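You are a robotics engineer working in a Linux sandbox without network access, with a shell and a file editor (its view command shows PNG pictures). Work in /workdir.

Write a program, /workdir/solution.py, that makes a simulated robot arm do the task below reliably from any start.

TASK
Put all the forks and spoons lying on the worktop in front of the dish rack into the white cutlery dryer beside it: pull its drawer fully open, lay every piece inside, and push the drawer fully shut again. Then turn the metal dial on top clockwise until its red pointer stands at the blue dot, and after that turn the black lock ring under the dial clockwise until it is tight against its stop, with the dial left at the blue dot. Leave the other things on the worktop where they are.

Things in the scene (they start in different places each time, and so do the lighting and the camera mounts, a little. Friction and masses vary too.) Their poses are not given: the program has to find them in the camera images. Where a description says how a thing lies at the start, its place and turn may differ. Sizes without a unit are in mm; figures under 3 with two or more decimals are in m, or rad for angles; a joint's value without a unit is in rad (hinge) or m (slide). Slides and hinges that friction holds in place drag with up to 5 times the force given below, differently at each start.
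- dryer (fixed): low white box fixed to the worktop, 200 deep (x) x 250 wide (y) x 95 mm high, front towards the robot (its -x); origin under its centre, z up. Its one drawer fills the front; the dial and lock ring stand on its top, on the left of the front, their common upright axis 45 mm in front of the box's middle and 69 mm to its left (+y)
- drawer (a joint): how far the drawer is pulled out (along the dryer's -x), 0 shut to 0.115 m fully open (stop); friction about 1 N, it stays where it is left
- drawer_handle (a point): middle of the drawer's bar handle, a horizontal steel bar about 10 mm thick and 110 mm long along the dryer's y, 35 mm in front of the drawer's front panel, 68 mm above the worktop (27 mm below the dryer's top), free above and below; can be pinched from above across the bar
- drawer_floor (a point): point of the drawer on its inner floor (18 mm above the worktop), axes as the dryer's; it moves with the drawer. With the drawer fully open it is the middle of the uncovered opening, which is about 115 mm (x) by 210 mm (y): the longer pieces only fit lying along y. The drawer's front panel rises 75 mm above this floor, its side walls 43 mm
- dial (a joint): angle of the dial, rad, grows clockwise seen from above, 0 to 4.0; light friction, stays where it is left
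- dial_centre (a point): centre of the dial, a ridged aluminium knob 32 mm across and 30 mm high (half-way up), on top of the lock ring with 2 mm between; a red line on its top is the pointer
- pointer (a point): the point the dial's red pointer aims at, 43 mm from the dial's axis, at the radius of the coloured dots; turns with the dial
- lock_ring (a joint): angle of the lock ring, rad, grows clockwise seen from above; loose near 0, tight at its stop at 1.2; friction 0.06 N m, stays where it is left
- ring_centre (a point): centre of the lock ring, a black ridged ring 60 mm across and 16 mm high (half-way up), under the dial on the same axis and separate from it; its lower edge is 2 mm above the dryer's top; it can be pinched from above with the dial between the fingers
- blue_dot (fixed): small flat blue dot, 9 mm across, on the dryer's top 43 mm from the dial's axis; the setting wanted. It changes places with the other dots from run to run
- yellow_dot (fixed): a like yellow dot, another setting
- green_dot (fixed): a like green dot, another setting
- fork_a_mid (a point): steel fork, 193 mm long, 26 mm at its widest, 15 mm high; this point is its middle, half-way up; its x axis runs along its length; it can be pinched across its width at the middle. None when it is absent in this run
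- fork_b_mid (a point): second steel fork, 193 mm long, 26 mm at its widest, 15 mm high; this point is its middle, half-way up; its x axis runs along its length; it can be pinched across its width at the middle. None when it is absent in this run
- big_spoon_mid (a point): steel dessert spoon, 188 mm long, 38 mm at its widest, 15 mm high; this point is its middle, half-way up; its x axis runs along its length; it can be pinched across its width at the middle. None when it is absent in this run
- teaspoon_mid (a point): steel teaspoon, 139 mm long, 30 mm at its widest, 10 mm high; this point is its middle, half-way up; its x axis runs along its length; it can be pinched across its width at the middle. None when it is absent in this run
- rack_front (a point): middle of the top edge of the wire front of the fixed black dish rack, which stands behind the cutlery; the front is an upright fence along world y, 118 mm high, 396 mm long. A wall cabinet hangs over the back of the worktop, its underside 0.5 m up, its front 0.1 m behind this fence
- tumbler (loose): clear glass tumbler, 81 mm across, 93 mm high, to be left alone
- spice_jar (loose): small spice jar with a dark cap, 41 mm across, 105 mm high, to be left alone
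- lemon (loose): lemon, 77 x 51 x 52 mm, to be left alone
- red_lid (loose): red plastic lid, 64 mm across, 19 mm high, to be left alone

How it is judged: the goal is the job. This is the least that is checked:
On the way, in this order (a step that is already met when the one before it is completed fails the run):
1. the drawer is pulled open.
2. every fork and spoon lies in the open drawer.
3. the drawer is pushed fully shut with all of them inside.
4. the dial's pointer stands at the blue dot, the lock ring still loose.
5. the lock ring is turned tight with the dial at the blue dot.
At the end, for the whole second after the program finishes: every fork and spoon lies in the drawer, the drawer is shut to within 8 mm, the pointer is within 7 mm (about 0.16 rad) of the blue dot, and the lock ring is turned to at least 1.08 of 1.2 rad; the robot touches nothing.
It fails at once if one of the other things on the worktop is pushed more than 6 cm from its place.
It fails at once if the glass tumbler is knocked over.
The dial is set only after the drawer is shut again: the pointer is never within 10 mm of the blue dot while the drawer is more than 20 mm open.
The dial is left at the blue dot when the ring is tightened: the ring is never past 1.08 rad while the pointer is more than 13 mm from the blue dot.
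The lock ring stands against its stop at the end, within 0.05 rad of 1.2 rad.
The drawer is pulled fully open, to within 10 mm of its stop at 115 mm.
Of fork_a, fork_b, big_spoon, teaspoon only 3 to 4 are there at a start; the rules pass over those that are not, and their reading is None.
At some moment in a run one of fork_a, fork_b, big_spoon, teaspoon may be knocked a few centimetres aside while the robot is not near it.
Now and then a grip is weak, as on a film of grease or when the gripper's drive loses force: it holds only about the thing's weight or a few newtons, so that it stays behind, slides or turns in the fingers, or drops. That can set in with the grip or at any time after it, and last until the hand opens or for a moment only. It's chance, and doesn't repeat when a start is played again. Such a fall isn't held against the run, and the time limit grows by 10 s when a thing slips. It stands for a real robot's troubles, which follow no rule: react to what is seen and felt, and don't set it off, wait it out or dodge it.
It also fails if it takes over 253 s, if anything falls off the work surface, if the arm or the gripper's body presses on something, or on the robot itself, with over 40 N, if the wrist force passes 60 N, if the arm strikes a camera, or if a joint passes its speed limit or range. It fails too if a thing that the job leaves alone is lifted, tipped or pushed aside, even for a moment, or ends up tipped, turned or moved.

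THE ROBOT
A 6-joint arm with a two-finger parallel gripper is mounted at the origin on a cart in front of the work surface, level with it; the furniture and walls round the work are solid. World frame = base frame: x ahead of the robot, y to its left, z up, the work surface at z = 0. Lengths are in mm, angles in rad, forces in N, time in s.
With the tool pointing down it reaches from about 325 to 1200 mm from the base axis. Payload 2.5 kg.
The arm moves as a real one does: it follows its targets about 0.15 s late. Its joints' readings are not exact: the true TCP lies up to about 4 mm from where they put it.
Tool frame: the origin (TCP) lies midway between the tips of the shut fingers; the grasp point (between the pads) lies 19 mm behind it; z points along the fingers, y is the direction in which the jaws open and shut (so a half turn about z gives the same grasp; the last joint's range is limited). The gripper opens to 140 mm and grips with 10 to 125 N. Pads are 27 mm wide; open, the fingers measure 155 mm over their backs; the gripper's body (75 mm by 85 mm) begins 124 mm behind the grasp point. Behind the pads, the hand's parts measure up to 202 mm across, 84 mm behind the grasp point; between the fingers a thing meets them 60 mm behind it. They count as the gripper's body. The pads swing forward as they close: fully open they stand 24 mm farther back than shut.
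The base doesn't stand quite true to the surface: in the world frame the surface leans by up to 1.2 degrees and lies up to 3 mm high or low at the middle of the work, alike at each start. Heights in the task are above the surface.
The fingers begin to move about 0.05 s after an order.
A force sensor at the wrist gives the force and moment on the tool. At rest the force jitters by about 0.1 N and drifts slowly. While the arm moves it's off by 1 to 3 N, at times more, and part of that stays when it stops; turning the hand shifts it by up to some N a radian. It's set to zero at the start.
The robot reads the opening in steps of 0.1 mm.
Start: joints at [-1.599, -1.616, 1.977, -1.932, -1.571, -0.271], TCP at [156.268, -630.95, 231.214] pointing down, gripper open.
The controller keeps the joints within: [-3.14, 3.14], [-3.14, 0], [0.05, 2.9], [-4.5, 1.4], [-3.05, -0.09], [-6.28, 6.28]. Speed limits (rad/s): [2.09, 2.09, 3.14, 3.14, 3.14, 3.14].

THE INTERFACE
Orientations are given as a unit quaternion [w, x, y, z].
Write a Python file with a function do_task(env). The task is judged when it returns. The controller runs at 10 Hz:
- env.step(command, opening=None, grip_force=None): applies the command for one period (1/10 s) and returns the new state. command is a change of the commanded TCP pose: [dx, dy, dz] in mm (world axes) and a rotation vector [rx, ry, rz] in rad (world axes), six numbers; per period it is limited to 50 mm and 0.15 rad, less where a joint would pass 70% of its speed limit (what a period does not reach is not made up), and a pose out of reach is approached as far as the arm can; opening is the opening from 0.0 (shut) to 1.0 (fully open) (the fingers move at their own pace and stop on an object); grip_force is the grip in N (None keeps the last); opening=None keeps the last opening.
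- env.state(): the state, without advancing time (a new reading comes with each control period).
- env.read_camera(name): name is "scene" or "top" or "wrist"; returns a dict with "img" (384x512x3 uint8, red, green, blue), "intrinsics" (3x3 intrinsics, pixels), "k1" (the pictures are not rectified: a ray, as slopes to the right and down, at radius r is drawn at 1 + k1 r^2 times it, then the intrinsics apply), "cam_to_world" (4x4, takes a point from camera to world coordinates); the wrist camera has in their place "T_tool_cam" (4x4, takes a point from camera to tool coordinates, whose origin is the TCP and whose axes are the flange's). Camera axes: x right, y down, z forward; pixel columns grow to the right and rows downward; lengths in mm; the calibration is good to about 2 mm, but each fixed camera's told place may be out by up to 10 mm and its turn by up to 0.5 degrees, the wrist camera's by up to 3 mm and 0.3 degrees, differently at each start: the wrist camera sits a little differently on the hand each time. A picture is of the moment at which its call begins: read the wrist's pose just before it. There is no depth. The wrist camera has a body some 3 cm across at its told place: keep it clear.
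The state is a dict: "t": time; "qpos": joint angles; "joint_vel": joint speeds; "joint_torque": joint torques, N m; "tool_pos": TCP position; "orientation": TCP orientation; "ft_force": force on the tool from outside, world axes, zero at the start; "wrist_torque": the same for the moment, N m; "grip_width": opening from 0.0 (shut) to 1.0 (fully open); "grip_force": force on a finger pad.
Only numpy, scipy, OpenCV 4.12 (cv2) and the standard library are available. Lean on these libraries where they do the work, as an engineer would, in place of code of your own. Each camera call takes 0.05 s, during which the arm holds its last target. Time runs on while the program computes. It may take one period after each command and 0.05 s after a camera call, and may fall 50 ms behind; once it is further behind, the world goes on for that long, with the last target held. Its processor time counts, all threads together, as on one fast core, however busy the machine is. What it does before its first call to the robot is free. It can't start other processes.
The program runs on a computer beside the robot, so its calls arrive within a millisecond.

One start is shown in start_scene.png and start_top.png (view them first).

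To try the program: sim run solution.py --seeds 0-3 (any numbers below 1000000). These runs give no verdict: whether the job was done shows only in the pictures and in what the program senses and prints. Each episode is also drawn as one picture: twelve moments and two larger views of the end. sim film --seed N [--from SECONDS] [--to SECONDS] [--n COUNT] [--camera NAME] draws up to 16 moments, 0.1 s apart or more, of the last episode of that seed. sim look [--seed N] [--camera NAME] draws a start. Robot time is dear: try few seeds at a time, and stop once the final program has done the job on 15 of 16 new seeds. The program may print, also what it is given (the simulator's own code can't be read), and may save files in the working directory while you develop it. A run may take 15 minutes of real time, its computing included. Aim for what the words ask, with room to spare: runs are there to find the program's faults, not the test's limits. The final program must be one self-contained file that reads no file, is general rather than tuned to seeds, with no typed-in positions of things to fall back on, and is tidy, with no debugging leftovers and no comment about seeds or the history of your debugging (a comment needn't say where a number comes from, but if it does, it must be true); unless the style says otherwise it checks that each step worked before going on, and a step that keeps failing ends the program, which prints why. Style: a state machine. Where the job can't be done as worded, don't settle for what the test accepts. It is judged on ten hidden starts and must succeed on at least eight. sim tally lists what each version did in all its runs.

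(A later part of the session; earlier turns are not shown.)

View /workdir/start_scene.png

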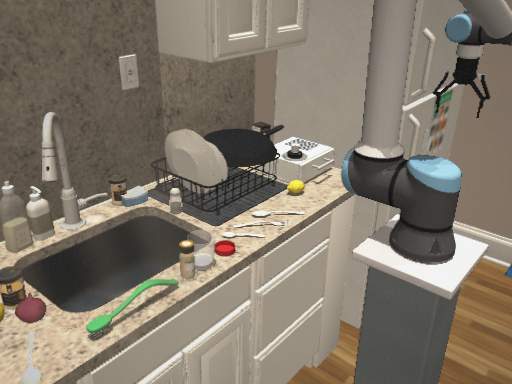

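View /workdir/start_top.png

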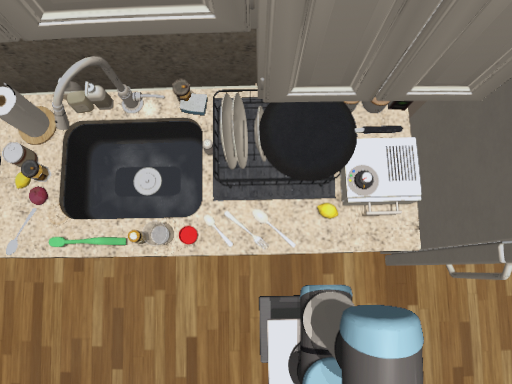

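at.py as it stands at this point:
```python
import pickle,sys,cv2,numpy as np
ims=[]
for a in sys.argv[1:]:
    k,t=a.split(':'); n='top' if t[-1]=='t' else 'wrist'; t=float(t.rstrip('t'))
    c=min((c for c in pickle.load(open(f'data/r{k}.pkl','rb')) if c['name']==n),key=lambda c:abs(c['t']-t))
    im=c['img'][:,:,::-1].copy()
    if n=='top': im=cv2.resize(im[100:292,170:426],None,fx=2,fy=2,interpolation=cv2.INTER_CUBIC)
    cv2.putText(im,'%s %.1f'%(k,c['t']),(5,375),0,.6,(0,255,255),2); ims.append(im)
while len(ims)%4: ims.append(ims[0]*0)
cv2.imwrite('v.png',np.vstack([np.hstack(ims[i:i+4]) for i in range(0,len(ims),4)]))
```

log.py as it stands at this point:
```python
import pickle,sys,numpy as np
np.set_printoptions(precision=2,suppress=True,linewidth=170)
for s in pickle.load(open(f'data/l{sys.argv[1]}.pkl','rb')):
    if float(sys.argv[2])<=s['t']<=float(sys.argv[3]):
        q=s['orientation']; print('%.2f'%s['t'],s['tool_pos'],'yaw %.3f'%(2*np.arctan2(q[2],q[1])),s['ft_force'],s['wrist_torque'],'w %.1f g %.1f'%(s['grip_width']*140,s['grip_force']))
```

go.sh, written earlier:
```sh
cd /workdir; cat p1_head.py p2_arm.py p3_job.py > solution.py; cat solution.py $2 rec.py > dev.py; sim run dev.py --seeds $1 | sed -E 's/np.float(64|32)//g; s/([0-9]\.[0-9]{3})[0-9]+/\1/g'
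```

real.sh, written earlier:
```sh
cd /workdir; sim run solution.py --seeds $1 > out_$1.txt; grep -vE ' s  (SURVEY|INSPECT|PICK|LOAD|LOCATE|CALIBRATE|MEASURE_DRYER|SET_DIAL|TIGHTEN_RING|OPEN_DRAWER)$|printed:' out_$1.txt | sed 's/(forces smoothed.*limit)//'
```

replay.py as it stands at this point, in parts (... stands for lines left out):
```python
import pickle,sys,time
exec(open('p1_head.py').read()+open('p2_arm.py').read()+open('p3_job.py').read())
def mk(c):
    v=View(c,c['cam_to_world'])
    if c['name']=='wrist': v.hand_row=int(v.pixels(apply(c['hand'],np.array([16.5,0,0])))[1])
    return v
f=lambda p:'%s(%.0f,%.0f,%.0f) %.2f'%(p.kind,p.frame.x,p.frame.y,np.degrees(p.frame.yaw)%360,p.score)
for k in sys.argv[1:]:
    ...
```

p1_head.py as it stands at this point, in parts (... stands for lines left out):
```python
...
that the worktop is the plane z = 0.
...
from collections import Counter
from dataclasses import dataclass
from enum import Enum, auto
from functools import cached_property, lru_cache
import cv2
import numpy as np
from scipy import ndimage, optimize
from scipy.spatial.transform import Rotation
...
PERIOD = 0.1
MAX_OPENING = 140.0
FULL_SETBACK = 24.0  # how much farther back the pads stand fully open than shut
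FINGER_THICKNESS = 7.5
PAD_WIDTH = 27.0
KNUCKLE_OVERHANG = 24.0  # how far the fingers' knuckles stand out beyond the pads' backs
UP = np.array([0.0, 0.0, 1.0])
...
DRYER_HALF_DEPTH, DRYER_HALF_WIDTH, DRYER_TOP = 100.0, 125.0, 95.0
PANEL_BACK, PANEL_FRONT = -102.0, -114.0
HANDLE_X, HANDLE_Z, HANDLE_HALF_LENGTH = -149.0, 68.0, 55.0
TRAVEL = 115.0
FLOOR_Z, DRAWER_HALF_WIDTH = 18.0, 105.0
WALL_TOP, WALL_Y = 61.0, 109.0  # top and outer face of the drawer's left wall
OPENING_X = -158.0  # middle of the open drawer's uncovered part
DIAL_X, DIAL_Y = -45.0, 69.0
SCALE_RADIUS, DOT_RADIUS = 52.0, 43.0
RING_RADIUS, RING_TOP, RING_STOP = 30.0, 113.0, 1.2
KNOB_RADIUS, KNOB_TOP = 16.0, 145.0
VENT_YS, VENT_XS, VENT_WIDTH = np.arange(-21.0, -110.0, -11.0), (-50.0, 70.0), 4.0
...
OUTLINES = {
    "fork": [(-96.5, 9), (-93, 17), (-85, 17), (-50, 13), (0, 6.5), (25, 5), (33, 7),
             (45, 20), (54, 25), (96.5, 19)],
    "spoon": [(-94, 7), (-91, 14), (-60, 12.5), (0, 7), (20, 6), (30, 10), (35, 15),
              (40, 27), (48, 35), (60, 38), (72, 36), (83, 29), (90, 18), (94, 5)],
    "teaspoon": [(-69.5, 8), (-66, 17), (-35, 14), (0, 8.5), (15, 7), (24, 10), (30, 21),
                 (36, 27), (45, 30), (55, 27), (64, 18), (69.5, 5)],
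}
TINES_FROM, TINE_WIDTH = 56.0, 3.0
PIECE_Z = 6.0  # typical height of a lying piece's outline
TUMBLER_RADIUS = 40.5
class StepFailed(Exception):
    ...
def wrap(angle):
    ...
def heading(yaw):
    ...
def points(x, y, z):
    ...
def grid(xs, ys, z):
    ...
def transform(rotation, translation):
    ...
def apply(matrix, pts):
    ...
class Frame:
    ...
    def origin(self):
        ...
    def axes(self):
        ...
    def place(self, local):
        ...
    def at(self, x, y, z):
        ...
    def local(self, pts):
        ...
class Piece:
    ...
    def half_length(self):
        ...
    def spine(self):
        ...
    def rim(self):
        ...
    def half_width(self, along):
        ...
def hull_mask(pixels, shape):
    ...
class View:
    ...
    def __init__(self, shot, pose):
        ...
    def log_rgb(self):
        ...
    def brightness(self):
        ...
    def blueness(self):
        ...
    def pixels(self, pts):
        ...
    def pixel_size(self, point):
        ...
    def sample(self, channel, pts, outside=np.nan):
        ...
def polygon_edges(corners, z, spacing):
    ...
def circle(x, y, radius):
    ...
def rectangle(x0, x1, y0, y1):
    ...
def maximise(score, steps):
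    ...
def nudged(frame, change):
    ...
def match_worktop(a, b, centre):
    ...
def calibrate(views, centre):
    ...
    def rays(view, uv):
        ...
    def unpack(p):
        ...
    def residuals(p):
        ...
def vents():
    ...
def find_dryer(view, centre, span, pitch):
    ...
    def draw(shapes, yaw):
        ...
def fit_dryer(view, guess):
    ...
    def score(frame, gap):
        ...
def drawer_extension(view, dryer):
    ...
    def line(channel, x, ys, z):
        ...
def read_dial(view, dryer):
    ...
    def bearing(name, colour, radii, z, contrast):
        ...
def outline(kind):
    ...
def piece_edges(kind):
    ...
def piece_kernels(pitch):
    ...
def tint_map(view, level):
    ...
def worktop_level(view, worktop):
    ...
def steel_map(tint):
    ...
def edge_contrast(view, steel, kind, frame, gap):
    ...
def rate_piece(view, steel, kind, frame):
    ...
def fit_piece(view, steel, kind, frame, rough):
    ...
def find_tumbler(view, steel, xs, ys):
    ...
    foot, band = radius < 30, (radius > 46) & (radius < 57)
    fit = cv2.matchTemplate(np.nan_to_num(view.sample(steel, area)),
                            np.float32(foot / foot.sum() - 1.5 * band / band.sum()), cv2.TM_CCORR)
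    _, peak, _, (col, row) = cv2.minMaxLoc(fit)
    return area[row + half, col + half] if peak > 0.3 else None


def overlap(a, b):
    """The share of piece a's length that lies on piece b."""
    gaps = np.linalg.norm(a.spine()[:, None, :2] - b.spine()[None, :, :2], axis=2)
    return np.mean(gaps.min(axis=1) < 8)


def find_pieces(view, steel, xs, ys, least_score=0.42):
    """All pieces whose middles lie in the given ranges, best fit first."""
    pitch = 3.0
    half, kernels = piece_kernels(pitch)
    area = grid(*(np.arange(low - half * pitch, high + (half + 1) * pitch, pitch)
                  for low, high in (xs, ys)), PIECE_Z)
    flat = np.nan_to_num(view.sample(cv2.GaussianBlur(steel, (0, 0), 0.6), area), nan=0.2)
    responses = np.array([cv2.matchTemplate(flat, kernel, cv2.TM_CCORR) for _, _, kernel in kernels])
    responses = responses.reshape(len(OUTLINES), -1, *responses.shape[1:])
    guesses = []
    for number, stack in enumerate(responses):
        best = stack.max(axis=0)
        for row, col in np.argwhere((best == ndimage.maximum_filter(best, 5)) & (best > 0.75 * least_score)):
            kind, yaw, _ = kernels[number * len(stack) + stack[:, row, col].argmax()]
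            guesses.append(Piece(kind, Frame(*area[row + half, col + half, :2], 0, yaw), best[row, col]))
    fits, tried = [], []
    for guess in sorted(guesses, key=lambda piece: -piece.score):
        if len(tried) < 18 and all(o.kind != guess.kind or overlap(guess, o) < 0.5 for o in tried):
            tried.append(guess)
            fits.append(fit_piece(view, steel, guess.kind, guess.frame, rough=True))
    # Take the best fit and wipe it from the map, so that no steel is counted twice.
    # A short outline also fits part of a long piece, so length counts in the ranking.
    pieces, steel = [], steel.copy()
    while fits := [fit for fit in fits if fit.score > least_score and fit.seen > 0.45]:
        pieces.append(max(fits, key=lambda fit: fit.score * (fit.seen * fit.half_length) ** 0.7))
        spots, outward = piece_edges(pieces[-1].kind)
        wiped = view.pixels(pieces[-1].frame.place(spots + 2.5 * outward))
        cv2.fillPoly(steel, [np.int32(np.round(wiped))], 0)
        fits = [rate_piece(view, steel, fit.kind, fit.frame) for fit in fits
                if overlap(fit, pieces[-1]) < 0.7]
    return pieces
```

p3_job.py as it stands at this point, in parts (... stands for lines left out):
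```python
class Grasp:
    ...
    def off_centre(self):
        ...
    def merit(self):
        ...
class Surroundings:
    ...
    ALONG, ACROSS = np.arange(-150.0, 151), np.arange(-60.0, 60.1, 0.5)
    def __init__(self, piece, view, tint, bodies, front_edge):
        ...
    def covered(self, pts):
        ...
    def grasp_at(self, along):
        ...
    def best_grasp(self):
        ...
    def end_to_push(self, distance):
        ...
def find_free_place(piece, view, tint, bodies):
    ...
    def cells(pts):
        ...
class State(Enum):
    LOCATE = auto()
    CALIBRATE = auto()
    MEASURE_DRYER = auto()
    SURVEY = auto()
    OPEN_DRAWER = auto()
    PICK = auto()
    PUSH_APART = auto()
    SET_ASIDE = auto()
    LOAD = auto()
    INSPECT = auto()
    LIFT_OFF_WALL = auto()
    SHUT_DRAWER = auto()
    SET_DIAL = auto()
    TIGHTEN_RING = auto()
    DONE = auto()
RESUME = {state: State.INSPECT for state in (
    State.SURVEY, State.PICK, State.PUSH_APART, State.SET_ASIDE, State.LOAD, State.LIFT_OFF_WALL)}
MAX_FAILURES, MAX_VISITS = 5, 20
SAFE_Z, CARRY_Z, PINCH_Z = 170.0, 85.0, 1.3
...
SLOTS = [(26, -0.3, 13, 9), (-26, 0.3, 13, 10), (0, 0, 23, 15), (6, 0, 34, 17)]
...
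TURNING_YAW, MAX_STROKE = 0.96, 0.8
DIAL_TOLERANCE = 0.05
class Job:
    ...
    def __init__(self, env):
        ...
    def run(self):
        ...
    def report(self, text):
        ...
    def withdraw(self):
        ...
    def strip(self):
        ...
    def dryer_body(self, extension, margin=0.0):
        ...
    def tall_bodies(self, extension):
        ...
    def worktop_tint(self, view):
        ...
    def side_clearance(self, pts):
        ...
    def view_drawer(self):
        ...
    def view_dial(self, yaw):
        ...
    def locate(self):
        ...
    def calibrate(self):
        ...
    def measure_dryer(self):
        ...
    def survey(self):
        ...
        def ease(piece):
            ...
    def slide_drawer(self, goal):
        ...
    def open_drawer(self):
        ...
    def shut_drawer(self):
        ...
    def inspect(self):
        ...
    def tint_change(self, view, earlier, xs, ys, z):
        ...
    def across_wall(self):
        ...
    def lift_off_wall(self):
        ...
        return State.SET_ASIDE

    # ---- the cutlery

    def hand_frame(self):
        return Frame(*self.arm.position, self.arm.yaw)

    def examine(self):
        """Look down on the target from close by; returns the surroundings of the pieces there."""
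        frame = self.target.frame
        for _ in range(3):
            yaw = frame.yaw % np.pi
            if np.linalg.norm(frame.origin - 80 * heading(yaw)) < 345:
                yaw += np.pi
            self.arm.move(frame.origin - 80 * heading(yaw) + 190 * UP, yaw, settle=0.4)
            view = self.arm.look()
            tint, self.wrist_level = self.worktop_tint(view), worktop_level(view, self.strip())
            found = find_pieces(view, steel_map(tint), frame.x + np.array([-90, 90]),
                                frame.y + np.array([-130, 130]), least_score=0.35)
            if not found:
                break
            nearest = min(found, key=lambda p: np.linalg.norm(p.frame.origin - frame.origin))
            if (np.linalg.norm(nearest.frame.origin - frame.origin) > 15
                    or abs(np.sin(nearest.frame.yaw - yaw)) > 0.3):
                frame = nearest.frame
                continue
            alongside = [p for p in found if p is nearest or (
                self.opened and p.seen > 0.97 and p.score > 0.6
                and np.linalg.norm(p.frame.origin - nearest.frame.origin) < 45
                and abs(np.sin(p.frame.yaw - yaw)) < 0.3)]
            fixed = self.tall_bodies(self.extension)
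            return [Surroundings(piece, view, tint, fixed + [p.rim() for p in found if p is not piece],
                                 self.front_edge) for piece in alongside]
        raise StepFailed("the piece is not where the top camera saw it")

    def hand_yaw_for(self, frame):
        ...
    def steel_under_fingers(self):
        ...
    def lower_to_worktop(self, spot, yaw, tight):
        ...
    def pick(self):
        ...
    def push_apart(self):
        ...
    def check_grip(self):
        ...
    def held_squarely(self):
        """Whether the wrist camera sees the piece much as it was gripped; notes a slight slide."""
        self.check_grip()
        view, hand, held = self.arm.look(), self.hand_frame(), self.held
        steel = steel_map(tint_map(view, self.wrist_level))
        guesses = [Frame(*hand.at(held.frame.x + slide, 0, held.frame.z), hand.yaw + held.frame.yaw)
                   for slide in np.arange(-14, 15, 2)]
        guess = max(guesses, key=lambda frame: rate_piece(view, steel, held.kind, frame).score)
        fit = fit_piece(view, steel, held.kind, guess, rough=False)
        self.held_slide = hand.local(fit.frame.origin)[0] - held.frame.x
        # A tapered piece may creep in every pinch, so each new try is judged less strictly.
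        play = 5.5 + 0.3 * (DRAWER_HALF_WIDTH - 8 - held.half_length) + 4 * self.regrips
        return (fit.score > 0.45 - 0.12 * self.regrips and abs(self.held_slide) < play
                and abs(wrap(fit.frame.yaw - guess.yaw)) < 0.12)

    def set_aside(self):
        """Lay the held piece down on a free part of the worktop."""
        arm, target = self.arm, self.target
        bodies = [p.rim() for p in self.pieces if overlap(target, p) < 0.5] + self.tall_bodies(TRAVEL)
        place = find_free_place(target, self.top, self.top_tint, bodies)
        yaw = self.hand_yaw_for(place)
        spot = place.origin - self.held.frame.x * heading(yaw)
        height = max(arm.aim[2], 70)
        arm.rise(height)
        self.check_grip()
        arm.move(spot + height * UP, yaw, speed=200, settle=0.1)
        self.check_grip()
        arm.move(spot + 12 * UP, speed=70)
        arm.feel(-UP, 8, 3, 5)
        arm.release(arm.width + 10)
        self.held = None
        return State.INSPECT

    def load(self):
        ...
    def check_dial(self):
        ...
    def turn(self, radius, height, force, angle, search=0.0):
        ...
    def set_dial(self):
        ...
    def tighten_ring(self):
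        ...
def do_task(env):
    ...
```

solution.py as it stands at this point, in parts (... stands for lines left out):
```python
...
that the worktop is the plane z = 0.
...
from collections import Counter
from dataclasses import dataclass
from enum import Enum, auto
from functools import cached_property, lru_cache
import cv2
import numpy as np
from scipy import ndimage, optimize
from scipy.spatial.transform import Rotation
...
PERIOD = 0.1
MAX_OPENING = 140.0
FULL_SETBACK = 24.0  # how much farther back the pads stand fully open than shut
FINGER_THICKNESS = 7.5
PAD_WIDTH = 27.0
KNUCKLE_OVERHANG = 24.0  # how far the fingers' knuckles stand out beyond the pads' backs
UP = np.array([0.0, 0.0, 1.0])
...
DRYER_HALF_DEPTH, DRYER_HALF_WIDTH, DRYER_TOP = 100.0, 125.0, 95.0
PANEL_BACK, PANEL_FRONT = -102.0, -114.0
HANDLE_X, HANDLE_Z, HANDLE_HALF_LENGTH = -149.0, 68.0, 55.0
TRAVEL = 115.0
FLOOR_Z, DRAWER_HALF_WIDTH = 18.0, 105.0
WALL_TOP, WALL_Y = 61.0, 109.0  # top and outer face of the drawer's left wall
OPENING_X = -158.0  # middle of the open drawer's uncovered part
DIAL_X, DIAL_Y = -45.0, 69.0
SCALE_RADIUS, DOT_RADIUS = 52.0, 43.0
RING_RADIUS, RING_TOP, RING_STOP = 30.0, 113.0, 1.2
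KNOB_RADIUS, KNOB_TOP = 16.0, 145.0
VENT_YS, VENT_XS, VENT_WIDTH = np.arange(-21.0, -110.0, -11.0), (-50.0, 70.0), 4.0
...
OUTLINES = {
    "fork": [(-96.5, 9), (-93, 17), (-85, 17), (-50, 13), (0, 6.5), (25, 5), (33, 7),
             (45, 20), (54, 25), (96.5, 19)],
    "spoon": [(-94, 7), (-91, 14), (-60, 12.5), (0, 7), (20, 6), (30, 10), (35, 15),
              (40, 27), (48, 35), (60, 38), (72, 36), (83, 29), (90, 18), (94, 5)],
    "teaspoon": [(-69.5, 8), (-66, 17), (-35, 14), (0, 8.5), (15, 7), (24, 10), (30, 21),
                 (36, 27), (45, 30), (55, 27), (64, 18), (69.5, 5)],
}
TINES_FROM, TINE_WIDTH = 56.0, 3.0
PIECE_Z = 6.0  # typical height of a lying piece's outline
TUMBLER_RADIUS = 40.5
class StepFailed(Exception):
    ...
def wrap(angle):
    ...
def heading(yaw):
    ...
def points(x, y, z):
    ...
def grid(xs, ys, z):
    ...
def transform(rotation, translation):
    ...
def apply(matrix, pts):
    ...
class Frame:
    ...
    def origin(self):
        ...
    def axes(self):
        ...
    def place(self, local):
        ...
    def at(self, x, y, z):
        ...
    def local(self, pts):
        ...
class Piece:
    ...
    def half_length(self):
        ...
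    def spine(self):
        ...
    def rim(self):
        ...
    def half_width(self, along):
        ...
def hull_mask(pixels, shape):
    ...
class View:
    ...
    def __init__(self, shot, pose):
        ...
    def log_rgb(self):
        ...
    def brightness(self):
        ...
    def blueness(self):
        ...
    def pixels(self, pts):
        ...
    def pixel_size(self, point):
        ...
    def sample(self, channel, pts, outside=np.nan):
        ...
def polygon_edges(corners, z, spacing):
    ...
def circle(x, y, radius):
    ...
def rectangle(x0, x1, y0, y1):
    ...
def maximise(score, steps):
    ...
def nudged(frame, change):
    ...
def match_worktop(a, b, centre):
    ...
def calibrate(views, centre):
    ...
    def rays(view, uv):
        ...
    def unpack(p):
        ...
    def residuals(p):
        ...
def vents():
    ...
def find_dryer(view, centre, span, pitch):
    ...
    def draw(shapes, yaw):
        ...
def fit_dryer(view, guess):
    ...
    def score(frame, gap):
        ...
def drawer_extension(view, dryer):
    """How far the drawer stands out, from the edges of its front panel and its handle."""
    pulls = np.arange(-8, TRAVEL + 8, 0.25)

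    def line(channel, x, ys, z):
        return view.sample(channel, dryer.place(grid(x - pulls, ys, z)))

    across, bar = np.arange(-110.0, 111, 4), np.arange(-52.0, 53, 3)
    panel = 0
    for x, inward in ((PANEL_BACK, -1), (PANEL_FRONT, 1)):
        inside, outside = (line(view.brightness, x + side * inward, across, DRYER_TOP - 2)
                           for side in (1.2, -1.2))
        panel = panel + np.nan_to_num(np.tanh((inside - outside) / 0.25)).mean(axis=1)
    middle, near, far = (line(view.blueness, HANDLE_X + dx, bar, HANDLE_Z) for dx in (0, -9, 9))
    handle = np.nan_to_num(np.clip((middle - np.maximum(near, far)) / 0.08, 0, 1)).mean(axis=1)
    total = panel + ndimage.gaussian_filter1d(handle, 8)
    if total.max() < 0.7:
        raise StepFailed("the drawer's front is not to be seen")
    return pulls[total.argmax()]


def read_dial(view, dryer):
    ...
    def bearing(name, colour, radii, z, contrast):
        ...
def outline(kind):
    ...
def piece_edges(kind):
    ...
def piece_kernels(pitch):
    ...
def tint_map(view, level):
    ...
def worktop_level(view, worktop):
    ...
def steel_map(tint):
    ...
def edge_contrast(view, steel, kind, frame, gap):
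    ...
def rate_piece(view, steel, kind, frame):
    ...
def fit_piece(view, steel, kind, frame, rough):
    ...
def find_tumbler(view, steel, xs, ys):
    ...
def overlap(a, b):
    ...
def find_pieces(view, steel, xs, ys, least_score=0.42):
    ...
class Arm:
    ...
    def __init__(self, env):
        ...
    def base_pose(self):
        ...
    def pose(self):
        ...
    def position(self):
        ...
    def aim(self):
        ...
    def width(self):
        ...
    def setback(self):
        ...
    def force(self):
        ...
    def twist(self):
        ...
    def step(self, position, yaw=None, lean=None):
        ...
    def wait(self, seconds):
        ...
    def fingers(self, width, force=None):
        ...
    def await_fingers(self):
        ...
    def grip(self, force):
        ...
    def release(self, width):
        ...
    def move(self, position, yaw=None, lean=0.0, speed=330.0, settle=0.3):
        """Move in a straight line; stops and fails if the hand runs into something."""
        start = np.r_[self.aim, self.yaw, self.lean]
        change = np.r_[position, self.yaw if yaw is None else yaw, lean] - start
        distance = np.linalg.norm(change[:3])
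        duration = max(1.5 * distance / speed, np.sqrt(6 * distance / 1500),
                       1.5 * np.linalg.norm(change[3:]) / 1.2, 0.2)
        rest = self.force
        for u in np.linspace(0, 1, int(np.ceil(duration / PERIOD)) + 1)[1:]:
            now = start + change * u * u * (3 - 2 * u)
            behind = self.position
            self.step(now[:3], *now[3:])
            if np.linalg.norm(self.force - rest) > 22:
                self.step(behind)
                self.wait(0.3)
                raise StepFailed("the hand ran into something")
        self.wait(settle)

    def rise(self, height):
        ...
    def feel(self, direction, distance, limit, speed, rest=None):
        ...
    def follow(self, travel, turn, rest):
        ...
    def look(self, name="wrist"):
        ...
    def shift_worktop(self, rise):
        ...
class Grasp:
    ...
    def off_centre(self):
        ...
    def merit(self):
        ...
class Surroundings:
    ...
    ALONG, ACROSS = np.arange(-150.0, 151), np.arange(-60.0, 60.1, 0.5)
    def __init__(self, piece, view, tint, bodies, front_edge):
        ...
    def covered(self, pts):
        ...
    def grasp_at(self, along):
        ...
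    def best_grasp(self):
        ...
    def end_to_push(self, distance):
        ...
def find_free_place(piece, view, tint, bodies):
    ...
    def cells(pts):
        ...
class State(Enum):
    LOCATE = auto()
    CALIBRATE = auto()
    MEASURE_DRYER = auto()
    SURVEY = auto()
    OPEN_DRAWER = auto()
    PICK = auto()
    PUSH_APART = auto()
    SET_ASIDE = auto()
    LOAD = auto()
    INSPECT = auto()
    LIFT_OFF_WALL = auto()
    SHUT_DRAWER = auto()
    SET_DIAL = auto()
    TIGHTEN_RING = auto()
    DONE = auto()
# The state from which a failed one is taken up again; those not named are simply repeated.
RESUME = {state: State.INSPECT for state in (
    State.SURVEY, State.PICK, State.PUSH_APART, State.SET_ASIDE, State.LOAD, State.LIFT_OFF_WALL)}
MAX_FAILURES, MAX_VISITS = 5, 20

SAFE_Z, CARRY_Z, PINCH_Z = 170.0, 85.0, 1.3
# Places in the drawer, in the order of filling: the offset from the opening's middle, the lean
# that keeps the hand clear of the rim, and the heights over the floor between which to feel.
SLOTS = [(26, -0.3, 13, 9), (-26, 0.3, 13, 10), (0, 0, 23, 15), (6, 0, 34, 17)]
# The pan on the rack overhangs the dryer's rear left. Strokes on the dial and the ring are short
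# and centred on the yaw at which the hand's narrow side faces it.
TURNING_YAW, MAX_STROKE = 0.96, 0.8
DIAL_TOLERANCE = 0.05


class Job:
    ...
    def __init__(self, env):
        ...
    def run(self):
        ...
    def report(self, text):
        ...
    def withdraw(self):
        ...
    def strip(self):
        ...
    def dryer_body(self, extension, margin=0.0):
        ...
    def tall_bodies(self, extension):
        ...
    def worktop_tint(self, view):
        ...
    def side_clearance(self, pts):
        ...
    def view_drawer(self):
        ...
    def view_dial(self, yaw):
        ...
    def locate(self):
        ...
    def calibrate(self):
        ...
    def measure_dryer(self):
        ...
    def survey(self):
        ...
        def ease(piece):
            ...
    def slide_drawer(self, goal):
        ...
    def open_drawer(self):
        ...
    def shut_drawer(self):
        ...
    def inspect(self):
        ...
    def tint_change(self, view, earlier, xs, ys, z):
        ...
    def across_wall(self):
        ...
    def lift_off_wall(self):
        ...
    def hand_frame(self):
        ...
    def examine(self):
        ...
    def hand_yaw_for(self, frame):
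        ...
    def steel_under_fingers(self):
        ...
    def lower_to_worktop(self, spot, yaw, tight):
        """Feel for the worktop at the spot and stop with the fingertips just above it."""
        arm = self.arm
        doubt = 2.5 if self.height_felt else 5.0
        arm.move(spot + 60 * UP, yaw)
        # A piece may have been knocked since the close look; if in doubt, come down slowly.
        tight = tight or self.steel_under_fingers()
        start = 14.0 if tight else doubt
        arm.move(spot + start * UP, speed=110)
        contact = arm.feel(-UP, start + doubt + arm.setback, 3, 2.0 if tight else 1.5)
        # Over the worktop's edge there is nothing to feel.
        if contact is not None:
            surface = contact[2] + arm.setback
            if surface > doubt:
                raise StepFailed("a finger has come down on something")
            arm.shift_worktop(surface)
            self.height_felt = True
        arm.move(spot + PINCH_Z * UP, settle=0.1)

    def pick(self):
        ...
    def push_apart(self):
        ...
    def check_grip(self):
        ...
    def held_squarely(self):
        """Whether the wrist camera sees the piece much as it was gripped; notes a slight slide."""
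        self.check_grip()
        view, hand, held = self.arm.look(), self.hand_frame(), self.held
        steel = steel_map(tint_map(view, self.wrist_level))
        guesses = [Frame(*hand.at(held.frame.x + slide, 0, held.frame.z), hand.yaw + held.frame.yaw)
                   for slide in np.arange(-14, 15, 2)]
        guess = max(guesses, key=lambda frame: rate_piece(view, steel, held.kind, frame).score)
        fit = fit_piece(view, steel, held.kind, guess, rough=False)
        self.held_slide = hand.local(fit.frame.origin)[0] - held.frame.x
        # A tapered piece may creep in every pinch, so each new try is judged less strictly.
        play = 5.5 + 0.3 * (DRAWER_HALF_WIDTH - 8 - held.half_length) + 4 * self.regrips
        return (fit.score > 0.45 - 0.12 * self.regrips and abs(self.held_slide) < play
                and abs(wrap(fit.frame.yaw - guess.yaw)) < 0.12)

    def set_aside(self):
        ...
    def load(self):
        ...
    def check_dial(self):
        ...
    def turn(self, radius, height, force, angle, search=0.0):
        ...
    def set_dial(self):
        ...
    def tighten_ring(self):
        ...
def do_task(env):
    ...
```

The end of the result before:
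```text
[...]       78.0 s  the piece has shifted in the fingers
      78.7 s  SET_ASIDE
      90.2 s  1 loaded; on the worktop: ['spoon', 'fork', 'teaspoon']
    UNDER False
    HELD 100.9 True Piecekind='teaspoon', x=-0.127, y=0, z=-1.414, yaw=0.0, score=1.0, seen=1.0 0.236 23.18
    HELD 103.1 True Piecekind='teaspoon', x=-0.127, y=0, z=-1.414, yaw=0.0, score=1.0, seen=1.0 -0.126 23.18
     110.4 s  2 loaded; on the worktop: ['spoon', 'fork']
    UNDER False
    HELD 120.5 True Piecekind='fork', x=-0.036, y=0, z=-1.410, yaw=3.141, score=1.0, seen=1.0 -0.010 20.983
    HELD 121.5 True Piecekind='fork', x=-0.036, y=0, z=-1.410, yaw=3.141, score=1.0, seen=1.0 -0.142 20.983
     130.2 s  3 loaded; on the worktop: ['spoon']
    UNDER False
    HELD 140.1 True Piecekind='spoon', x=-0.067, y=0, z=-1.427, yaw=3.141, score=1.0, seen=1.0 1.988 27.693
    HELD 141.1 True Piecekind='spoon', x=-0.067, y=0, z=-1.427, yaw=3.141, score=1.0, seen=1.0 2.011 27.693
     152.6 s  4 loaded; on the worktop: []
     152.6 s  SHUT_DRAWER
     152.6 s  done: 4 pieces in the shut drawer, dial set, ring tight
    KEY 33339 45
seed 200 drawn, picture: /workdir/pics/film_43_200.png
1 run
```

```bash
cd /workdir; python3 - <<'E'
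s=open('p1_head.py').read()
s=s.replace('''        spots, outward = piece_edges(pieces[-1].kind)
        wiped = view.pixels(pieces[-1].frame.place(spots + 2.5 * outward))
        cv2.fillPoly(steel, [np.int32(np.round(wiped))], 0)
''','''        wipe(view, steel, pieces[-1], 2.5, 0)
''')
s=s.replace("def overlap(a, b):",'''def wipe(view, steel, piece, margin, value):
    """Overwrite a piece and a margin round it in the steel map."""
    spots, outward = piece_edges(piece.kind)
    corners = view.pixels(piece.frame.place(spots + margin * outward))
    cv2.fillPoly(steel, [np.int32(np.round(corners))], value)


def overlap(a, b):''')
open('p1_head.py','w').write(s)
s=open('p3_job.py').read()
s=s.replace('''        guesses = [Frame(*hand.at(held''','''        for other in self.others():
            wipe(view, steel, other, 3, np.nan)
        guesses = [Frame(*hand.at(held''')
s=s.replace("[p.rim() for p in self.pieces if overlap(target, p) < 0.5]","[p.rim() for p in self.others()]")
s=s.replace('''    def examine(self):''','''    def others(self):
        """The surveyed pieces besides the target."""
        return [piece for piece in self.pieces if overlap(self.target, piece) < 0.5]

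    def examine(self):''')
open('p3_job.py','w').write(s)
E
cat > t9.py <<'E'
import sys; sys.argv=sys.argv[:1]
exec(open('replay.py').read())
o=pickle.load(open('data/r33339.pkl','rb')); at=lambda t,n:min((c for c in o if c['name']==n),key=lambda c:abs(c['t']-t))
j=Job.__new__(Job); j.dryer=d=Frame(*at(78,'wrist')['dryer']); j.extension=115
c=at(65.8,'top'); off=(d.origin-find_dryer(mk(o[0]),(650,100),550,3.0).origin)*(1,1,0); v=View(c,transform(Rotation.identity(),off)@c['cam_to_world'])
ps=[p for p in find_pieces(v,steel_map(j.worktop_tint(v)),(365,d.x-80),(d.y+70,d.y+680)) if p.kind!='teaspoon']
lv=worktop_level(mk(at(68.5,'wrist')),j.strip())
for t in (78,103.1):
  c=at(t,'wrist'); v=mk(c); h=c['hand'][:3,3]; yaw=np.arctan2(c['hand'][1,0],c['hand'][0,0])
  for m in (0,1):
    st=steel_map(tint_map(v,lv))
    if m:
        for p in ps: wipe(v,st,p,3,np.nan)
    g=max([Frame(*(h+s*heading(yaw)-1.4*UP),yaw) for s in range(-14,15,2)],key=lambda f:rate_piece(v,st,'teaspoon',f).score)
    p=fit_piece(v,st,'teaspoon',g,False); print(t,m,p.score,p.seen,(p.frame.origin-h)@heading(yaw),p.frame.yaw-yaw)
E
python3 t9.py
```

```text
78 0 0.4291822 0.3870967741935484 -0.2431051301956035 0.003597085940560074
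78 1 0.2937138 0.1935483870967742 14.655556837141642 0.044596217711220465
103.1 0 0.43202162 0.3870967741935484 -0.25756324035548955 0.0022646047580214823
103.1 1 0.2337966 0.18548387096774194 14.65443623546371 0.04405549386110352
```

```bash
cd /workdir; python3 - <<'E'
s=open('p1_head.py').read()
a=s.index("def wipe("); b=s.index("def overlap(")
s=s[:a]+s[b:]
s=s.replace('''        wipe(view, steel, pieces[-1], 2.5, 0)
''','''        spots, outward = piece_edges(pieces[-1].kind)
        wiped = view.pixels(pieces[-1].frame.place(spots + 2.5 * outward))
        cv2.fillPoly(steel, [np.int32(np.round(wiped))], 0)
''')
s=s.replace("if total.max() < 0.7:","if total.max() < 0.9:")
open('p1_head.py','w').write(s)
s=open('p3_job.py').read()
s=s.replace('''        for other in self.others():
            wipe(view, steel, other, 3, np.nan)
''','')
s=s.replace('''    def others(self):
        """The surveyed pieces besides the target."""
        return [piece for piece in self.pieces if overlap(self.target, piece) < 0.5]

''','').replace("[p.rim() for p in self.others()]","[p.rim() for p in self.pieces if overlap(target, p) < 0.5]")
s=s.replace("0.45 - 0.12 * self.regrips","0.28 - 0.08 * self.regrips")
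s=s.replace("# A tapered piece may creep in every pinch, so each new try is judged less strictly.","# Creep of a tapered piece, or cutlery in the background, would recur with every pinch,\n        # so each new try is judged less strictly.")
open('p3_job.py','w').write(s)
E
cat p1_head.py p2_arm.py p3_job.py > solution.py; md5sum solution.py; python3 -m pyflakes solution.py; awk 'length>110' solution.py
for r in 300-303 304-307; do bash real.sh $r | grep -vE "pointer|loaded;|drawn|SHUT"; grep -h -B1 "done:" out_$r.txt | grep pointer; done
```

```text
15c8ae323d290b3110986ceca8b7f318  solution.py
seed 300: ran (150.42 s, 6.37 s of it while the program computed)
  peaks : {'wrist_N': 22.27, 'joint_speed': 0.47}
     149.1 s  done: 4 pieces in the shut drawer, dial set, ring tight
seed 301: ran (122.68 s, 5.48 s of it while the program computed)
  peaks : {'wrist_N': 16.2, 'joint_speed': 0.46}
     121.3 s  done: 3 pieces in the shut drawer, dial set, ring tight
seed 302: ran (151.9 s, 8.05 s of it while the program computed)
  peaks : {'wrist_N': 19.46, 'joint_speed': 0.47}
     150.6 s  done: 4 pieces in the shut drawer, dial set, ring tight
seed 303: ran (145.11 s, 5.51 s of it while the program computed)
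  peaks : {'wrist_N': 41.64, 'joint_speed': 0.52}
     143.8 s  done: 4 pieces in the shut drawer, dial set, ring tight
4 run
     149.1 s  pointer 1.99, blue dot 1.99, ring 1.20 rad
     121.3 s  pointer 1.58, blue dot 1.58, ring 1.20 rad
     150.6 s  pointer 2.40, blue dot 2.39, ring 1.20 rad
     143.8 s  pointer 1.59, blue dot 1.59, ring 1.20 rad
seed 304: ran (151.28 s, 6.33 s of it while the program computed)
  peaks : {'wrist_N': 17.66, 'joint_speed': 0.49}
     149.9 s  done: 4 pieces in the shut drawer, dial set, ring tight
seed 305: ran (151.82 s, 6.07 s of it while the program computed)
  peaks : {'wrist_N': 16.88, 'joint_speed': 0.49}
     150.5 s  done: 4 pieces in the shut drawer, dial set, ring tight
seed 306: ran (121.55 s, 4.85 s of it while the program computed)
  peaks : {'wrist_N': 17.67, 'joint_speed': 0.43}
     120.2 s  done: 3 pieces in the shut drawer, dial set, ring tight
seed 307: ran (130.08 s, 5.93 s of it while the program computed)
  peaks : {'wrist_N': 21.43, 'joint_speed': 0.5}
     128.7 s  done: 3 pieces in the shut drawer, dial set, ring tight
4 run
     149.9 s  pointer 2.39, blue dot 2.39, ring 1.20 rad
     150.5 s  pointer 2.40, blue dot 2.39, ring 1.21 rad
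     120.2 s  pointer 1.58, blue dot 1.59, ring 1.20 rad
     128.7 s  pointer 2.39, blue dot 2.39, ring 1.20 rad
```

```bash
cd /workdir; bash go.sh 303 > o.txt; grep -E "peaks|KEY|failed" o.txt; k=$(grep KEY o.txt | awk '{print $2}'); python3 - $k <<'E'
import pickle,sys,numpy as np,subprocess
L=pickle.load(open(f'data/l{sys.argv[1]}.pkl','rb')); F=np.array([s['ft_force'] for s in L]); t=np.array([s['t'] for s in L])
from scipy.ndimage import median_filter
n=np.linalg.norm(F-median_filter(F,(61,1)),axis=1); i=np.argsort(-n)[:8]; print([(round(t[k],1),round(n[k],1)) for k in i])
subprocess.run(['python3','log.py',sys.argv[1],str(t[i[0]]-1.2),str(t[i[0]]+.6)])
E
grep -E " s  [A-Z_]+$" o.txt | tr -s ' ' | tr '\n' ';'
```

```text
  peaks (forces smoothed over 0.04 s; joint_speed as a share of its limit): {'wrist_N': 44.97, 'joint_speed': 0.52}
    KEY 33145 41
61.57 [ 460.82 -231.6    73.82] yaw 1.519 [-3.55  3.9  -0.56] [-0.01 -0.83 -0.16] w 27.7 g 19.8
61.67 [ 460.33 -231.6    71.6 ] yaw 1.520 [-4.5   4.67  0.6 ] [ 0.01 -0.73 -0.16] w 27.7 g 19.8
61.77 [ 458.89 -231.59   67.83] yaw 1.520 [-4.8   5.04  0.04] [-0.   -0.68 -0.16] w 27.7 g 19.8
61.87 [ 456.75 -231.51   62.15] yaw 1.520 [-5.46  4.83  1.42] [-0.01 -0.68 -0.16] w 27.7 g 19.8
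61.97 [ 454.18 -231.44   55.17] yaw 1.520 [-4.79  4.95  0.46] [ 0.01 -0.69 -0.15] w 27.7 g 19.8
62.07 [ 451.47 -231.33   47.79] yaw 1.520 [-5.32  4.91  0.03] [ 0.   -0.68 -0.15] w 27.7 g 19.8
62.17 [ 448.95 -231.24   40.98] yaw 1.520 [-4.89  4.52 -0.07] [ 0.   -0.67 -0.15] w 27.7 g 19.8
62.27 [ 447.   -231.14   35.72] yaw 1.520 [-5.19  5.01 -0.62] [ 0.02 -0.68 -0.15] w 27.7 g 19.8
62.37 [ 446.48 -231.51   33.39] yaw 1.520 [-6.02 11.06 31.48] [ 2.42  2.28 -0.64] w 27.7 g 37.4
62.47 [ 446.8  -232.07   33.23] yaw 1.520 [-7.4  12.12 37.52] [ 2.76  3.1  -0.69] w 27.7 g 41.0
62.57 [ 446.87 -232.16   33.21] yaw 1.520 [-7.6  13.03 38.96] [ 3.09  3.33 -0.76] w 27.7 g 42.1
62.67 [ 446.9  -232.17   33.18] yaw 1.520 [-7.69 13.22 39.82] [ 3.22  3.41 -0.79] w 27.7 g 42.5
62.77 [ 447.   -232.24   33.09] yaw 1.520 [-7.7  14.09 43.1 ] [ 3.48  3.71 -0.85] w 27.7 g 44.4
62.87 [ 447.07 -232.28   33.19] yaw 1.520 [-7.04 12.92 38.55] [ 3.07  3.11 -0.76] w 27.7 g 41.6
62.97 [ 446.37 -232.04   34.1 ] yaw 1.520 [-10.36   6.52  24.72] [ 0.63  2.85 -0.22] w 36.7 g 11.0
63.07 [ 446.07 -231.74   34.38] yaw 1.519 [-5.03  3.78  7.06] [-0.32 -0.13 -0.07] w 38.7 g 2.5
63.17 [ 445.93 -231.61   34.42] yaw 1.519 [-5.06  3.89  6.46] [-0.3  -0.19 -0.07] w 38.7 g 2.3
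63.27 [ 445.93 -231.39   34.79] yaw 1.520 [-4.9   4.69  0.93] [-0.02 -0.6  -0.15] w 38.7 g 0.2
63.37 [ 446.87 -231.01   38.62] yaw 1.520 [-5.34  4.1  -1.04] [ 0.02 -0.6  -0.15] w 38.7 g 0.0
[(np.float64(62.8), np.float64(43.6)), (np.float64(62.7), np.float64(40.2)), (np.float64(62.6), np.float64(39.3)), (np.float64(62.9), np.float64(38.9)), (np.float64(62.5), np.float64(37.8)), (np.float64(62.4), np.float64(31.7)), (np.float64(63.0), np.float64(24.9)), (np.float64(25.9), np.float64(15.4))]
 0.1 s LOCATE; 2.9 s CALIBRATE; 14.7 s MEASURE_DRYER; 16.2 s INSPECT; 17.7 s SURVEY; 17.7 s OPEN_DRAWER; 29.2 s INSPECT; 30.0 s SURVEY; 30.0 s PICK; 39.3 s LOAD; 46.3 s INSPECT; 49.0 s SURVEY; 49.1 s PICK; 57.7 s LOAD; 63.8 s INSPECT; 66.5 s SURVEY; 66.5 s PICK; 74.8 s LOAD; 83.6 s INSPECT; 86.3 s SURVEY; 86.4 s PICK; 95.2 s LOAD; 107.3 s INSPECT; 110.0 s SURVEY; 110.0 s SHUT_DRAWER; 122.1 s SET_DIAL; 129.5 s TIGHTEN_RING;
```

```bash
cd /workdir; python3 at.py 33145:49 33145:66.5 33145:86.3 33145:110; python3 log.py 33145 44.9 46.4
```

View /workdir/v.png

```text
44.91 [ 497.41 -236.35   29.91] yaw 1.523 [-4.18  5.02 -0.36] [ 0.11  0.8  -0.11] w 23.2 g 20.2
45.01 [ 497.42 -236.34   29.6 ] yaw 1.523 [-4.04  4.95 -0.56] [ 0.12  0.8  -0.12] w 23.2 g 20.2
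45.11 [ 497.43 -236.35   29.3 ] yaw 1.523 [-4.18  5.05 -0.73] [ 0.12  0.81 -0.12] w 23.2 g 20.2
45.21 [ 497.42 -236.35   29.  ] yaw 1.523 [-4.04  4.76 -0.44] [ 0.13  0.81 -0.11] w 23.2 g 20.2
45.31 [ 497.43 -236.36   28.72] yaw 1.523 [-4.2   4.91 -0.45] [ 0.12  0.81 -0.12] w 23.2 g 20.2
45.41 [ 497.43 -236.35   28.54] yaw 1.523 [-4.19  4.9  -0.5 ] [ 0.11  0.8  -0.12] w 23.2 g 20.2
45.51 [ 497.43 -236.35   28.49] yaw 1.523 [-4.33  4.85 -0.21] [ 0.11  0.78 -0.12] w 32.5 g 0.0
45.61 [ 497.44 -236.38   28.5 ] yaw 1.523 [-4.3   4.74 -0.24] [ 0.12  0.78 -0.11] w 34.2 g 0.0
45.71 [ 497.45 -236.38   28.5 ] yaw 1.523 [-4.25  4.77 -0.22] [ 0.12  0.78 -0.12] w 34.2 g 0.0
45.81 [ 497.18 -236.35   28.94] yaw 1.522 [-4.4   5.02 -0.95] [ 0.12  0.77 -0.11] w 34.2 g 0.0
45.91 [ 495.6  -236.12   33.36] yaw 1.522 [-3.91  4.96 -2.17] [ 0.13  0.78 -0.1 ] w 34.2 g 0.0
46.01 [ 491.79 -235.87   44.91] yaw 1.522 [-3.26  5.64 -0.95] [ 0.13  0.78 -0.12] w 34.2 g 0.0
46.11 [ 486.31 -235.66   62.17] yaw 1.523 [-3.99  4.7  -1.12] [ 0.11  0.77 -0.11] w 34.2 g 0.0
46.21 [ 480.25 -235.37   81.21] yaw 1.523 [-3.28  5.53 -0.63] [ 0.12  0.77 -0.12] w 34.2 g 0.0
46.31 [ 475.03 -235.03   97.56] yaw 1.523 [-4.42  6.21  1.38] [ 0.1   0.76 -0.11] w 34.2 g 0.0
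```

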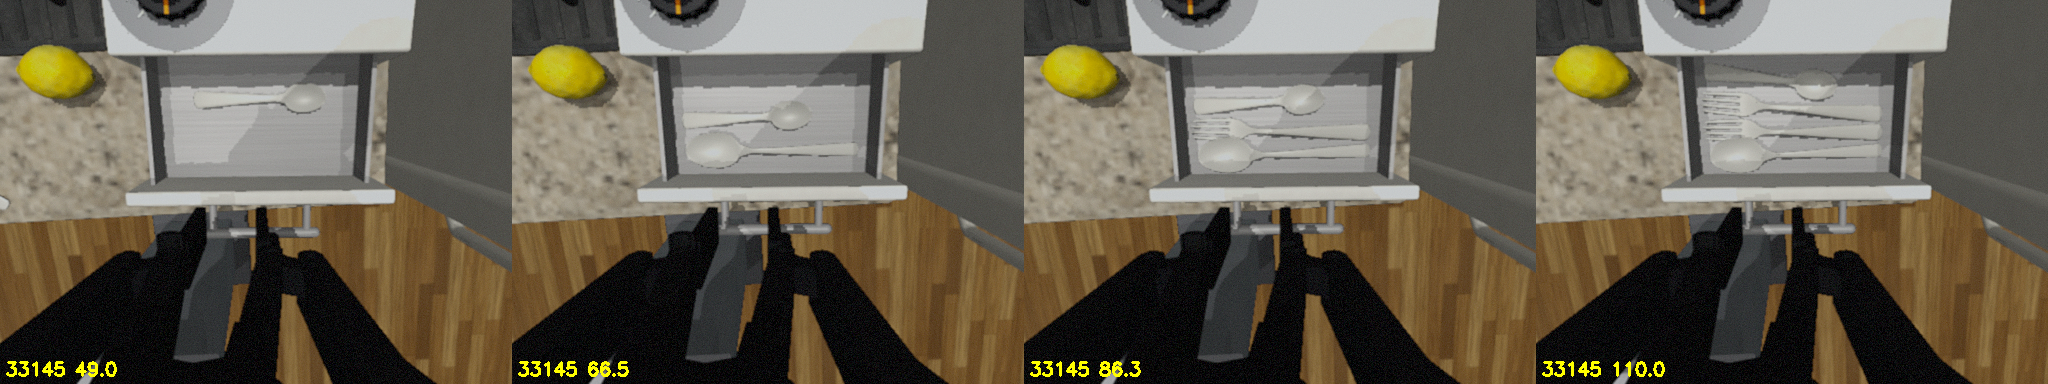

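```bash
cd /workdir; python3 - <<'E'
s=open('p3_job.py').read()
s=s.replace("(-26, 0.3, 13, 10), (0, 0, 23, 15)","(-26, 0.3, 24, 10), (0, 0, 30, 15)")
s=s.replace("and the heights over the floor between which to feel.\n","and the heights over the floor between which to feel.\n# Feeling starts above the pieces already laid in, as these may have been knocked about.\n")
open('p3_job.py','w').write(s)
s=open('p2_arm.py').read()
s=s.replace('''        for u in np.linspace(0, 1, int(np.ceil(duration / PERIOD)) + 1)[1:]:
''','''        ramp = np.linspace(0, 1, int(np.ceil(duration / PERIOD)) + 1)[1:]
        for u in np.r_[ramp, np.ones(round(settle / PERIOD))]:
''').replace('''something")
        self.wait(settle)
''','''something")
''')
open('p2_arm.py','w').write(s)
E
cat p1_head.py p2_arm.py p3_job.py > solution.py; md5sum solution.py; python3 -m pyflakes solution.py
for r in 303 400-403 404-407; do bash real.sh $r | grep -vE "pointer|loaded;|drawn|SHUT"; grep -h -B1 "done:" out_$r.txt | grep pointer; done
```

```text
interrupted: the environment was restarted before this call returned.
```

Call bash:
```json
{"restart": true}
```

```bash
cd /workdir; md5sum solution.py; cat p1_head.py p2_arm.py p3_job.py | md5sum; grep -n -B3 "^SLOTS" solution.py; grep -n -A12 "ramp = " solution.py; ls -lt out_* | head -5; tail -3 out_303.txt out_40*.txt; timeout 30 sim tally | tail -40
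```

```text
77fa8279ae0dbaf53f8a1c938d925b18  solution.py
77fa8279ae0dbaf53f8a1c938d925b18  -
796-# Places in the drawer, in the order of filling: the offset from the opening's middle, the lean
797-# that keeps the hand clear of the rim, and the heights over the floor between which to feel.
798-# Feeling starts above the pieces already laid in, as these may have been knocked about.
799:SLOTS = [(26, -0.3, 13, 9), (-26, 0.3, 24, 10), (0, 0, 30, 15), (6, 0, 34, 17)]
611:        ramp = np.linspace(0, 1, int(np.ceil(duration / PERIOD)) + 1)[1:]
612-        for u in np.r_[ramp, np.ones(round(settle / PERIOD))]:
613-            now = start + change * u * u * (3 - 2 * u)
614-            behind = self.position
615-            self.step(now[:3], *now[3:])
616-            if np.linalg.norm(self.force - rest) > 22:
617-                self.step(behind)
618-                self.wait(0.3)
619-                raise StepFailed("the hand ran into something")
620-
621-    def rise(self, height):
622-        """Go straight up to the height, if the hand is below it."""
623-        if self.aim[2] < height - 1:
-rw-r--r-- 1 agent agent    0 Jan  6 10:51 out_303.txt
-rw-r--r-- 1 agent agent 6097 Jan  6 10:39 out_304-307.txt
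-rw-r--r-- 1 agent agent 6217 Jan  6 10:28 out_300-303.txt
-rw-r--r-- 1 agent agent 6484 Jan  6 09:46 out_204-207.txt
-rw-r--r-- 1 agent agent 7086 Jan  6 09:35 out_200-203.txt
versions 1-10: 23 runs
version 11, dev.py: 1 runs, on seeds 1; peak wrist force 16 N, highest fall 37 mm, largest shift of a thing to be left alone 19 mm
version 12, dev.py: 1 runs, on seeds 3; peak wrist force 18 N, highest fall 88 mm, largest shift of a thing to be left alone 2 mm
version 13, dev.py: 1 runs, on seeds 3; peak wrist force 19 N, highest fall 6 mm, largest shift of a thing to be left alone 2 mm
version 14, solution.py: 4 runs, on seeds 100-103; peak wrist force 40 N, highest fall 5 mm, largest shift of a thing to be left alone 0 mm
version 15, dev.py: 1 runs, on seeds 101; peak wrist force 34 N, highest fall 2 mm, largest shift of a thing to be left alone 0 mm
version 16, dev.py: 1 runs, on seeds 101; peak wrist force 16 N, highest fall 4 mm, largest shift of a thing to be left alone 0 mm
version 17, solution.py: 8 runs, on seeds 200-207; peak wrist force 23 N, highest fall 6 mm, largest shift of a thing to be left alone 0 mm
version 18, dev.py: 2 runs, on seeds 200,204; peak wrist force 21 N, highest fall 3 mm, largest shift of a thing to be left alone 0 mm
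version 19, dev.py: 1 runs, on seeds 200; peak wrist force 21 N, highest fall 7 mm, largest shift of a thing to be left alone 0 mm
version 20, solution.py: 8 runs, on seeds 300-307; peak wrist force 42 N, highest fall 7 mm, largest shift of a thing to be left alone 0 mm
version 21, dev.py: 1 runs, on seeds 303; peak wrist force 45 N, highest fall 4 mm, largest shift of a thing to be left alone 0 mm
version 22, solution.py as it stands: 1 runs, on seeds 303; peak wrist force 18 N, highest fall 3 mm, largest shift of a thing to be left alone 0 mm
tail: option used in invalid context -- 3
```

```bash
cd /workdir; python3 - <<'E'
s=open('solution.py').read()
s=s.replace("(-26, 0.3, 24, 10), (0, 0, 30, 15)","(-26, 0.3, 13, 10), (0, 0, 23, 15)")
s=s.replace("# Feeling starts above the pieces already laid in, as these may have been knocked about.\n","")
s=s.replace('''        ramp = np.linspace(0, 1, int(np.ceil(duration / PERIOD)) + 1)[1:]
        for u in np.r_[ramp, np.ones(round(settle / PERIOD))]:
''','''        for u in np.linspace(0, 1, int(np.ceil(duration / PERIOD)) + 1)[1:]:
''').replace('''ran into something")
''','''ran into something")
        self.wait(settle)
''')
open('v20.py','w').write(s)
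E
md5sum v20.py; grep -niE "seed|debug|pickle|open\(|print\(" solution.py; ls -lt pics | head -4
timeout 480 sim run solution.py --seeds 400-401 > out_400.txt 2>&1; echo rc $?; grep -E "^seed|peaks|failed|shifted|giving|done:|loaded;" out_400.txt; grep -B1 "done:" out_400.txt | grep pointer
```

```text
15c8ae323d290b3110986ceca8b7f318  v20.py
847:        print(f"{self.arm.state['t']:6.1f} s  {text}")
total 48876
-rw-r--r-- 1 agent agent  964816 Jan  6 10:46 film_52_303.png
-rw-r--r-- 1 agent agent  980213 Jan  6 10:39 film_51_307.png
-rw-r--r-- 1 agent agent  961233 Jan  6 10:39 film_51_306.png
rc 124
```

```bash
cd /workdir; cp solution.py untested_edit.py; cp v20.py solution.py; md5sum solution.py; timeout 20 python3 -m pyflakes solution.py; cat out_400.txt; timeout 15 sim tally | tail -4
```

View /workdir/pics/film_51_307.png

```text
15c8ae323d290b3110986ceca8b7f318  solution.py
version 19, dev.py: 1 runs, on seeds 200; peak wrist force 21 N, highest fall 7 mm, largest shift of a thing to be left alone 0 mm
version 20, solution.py as it stands: 8 runs, on seeds 300-307; peak wrist force 42 N, highest fall 7 mm, largest shift of a thing to be left alone 0 mm
version 21, dev.py: 1 runs, on seeds 303; peak wrist force 45 N, highest fall 4 mm, largest shift of a thing to be left alone 0 mm
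version 22, solution.py: 3 runs, on seeds 303,400-401; peak wrist force 21 N, highest fall 7 mm, largest shift of a thing to be left alone 0 mm
```

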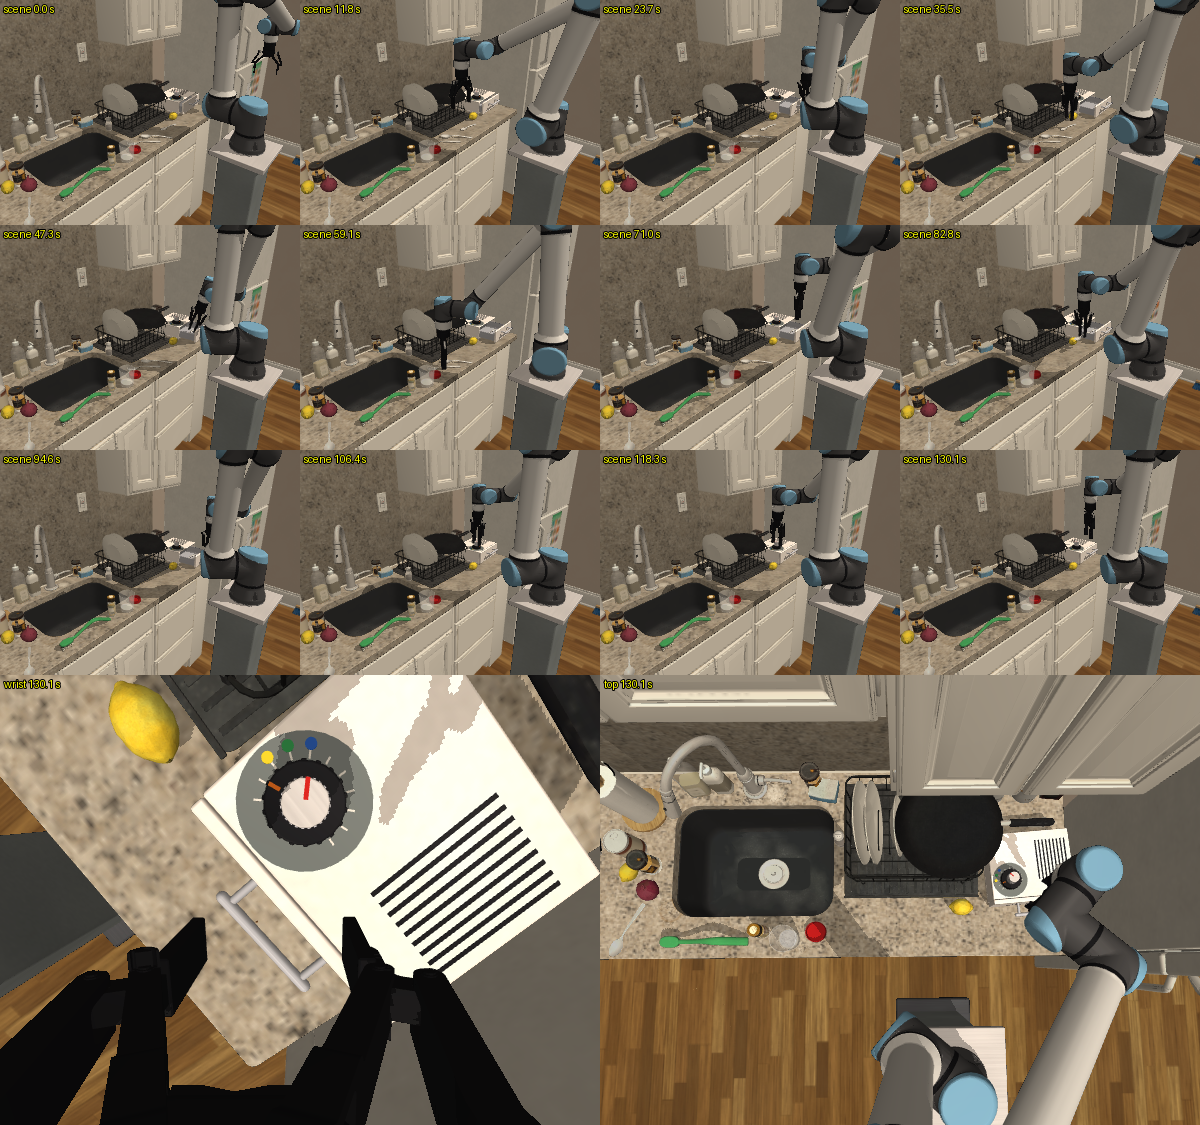

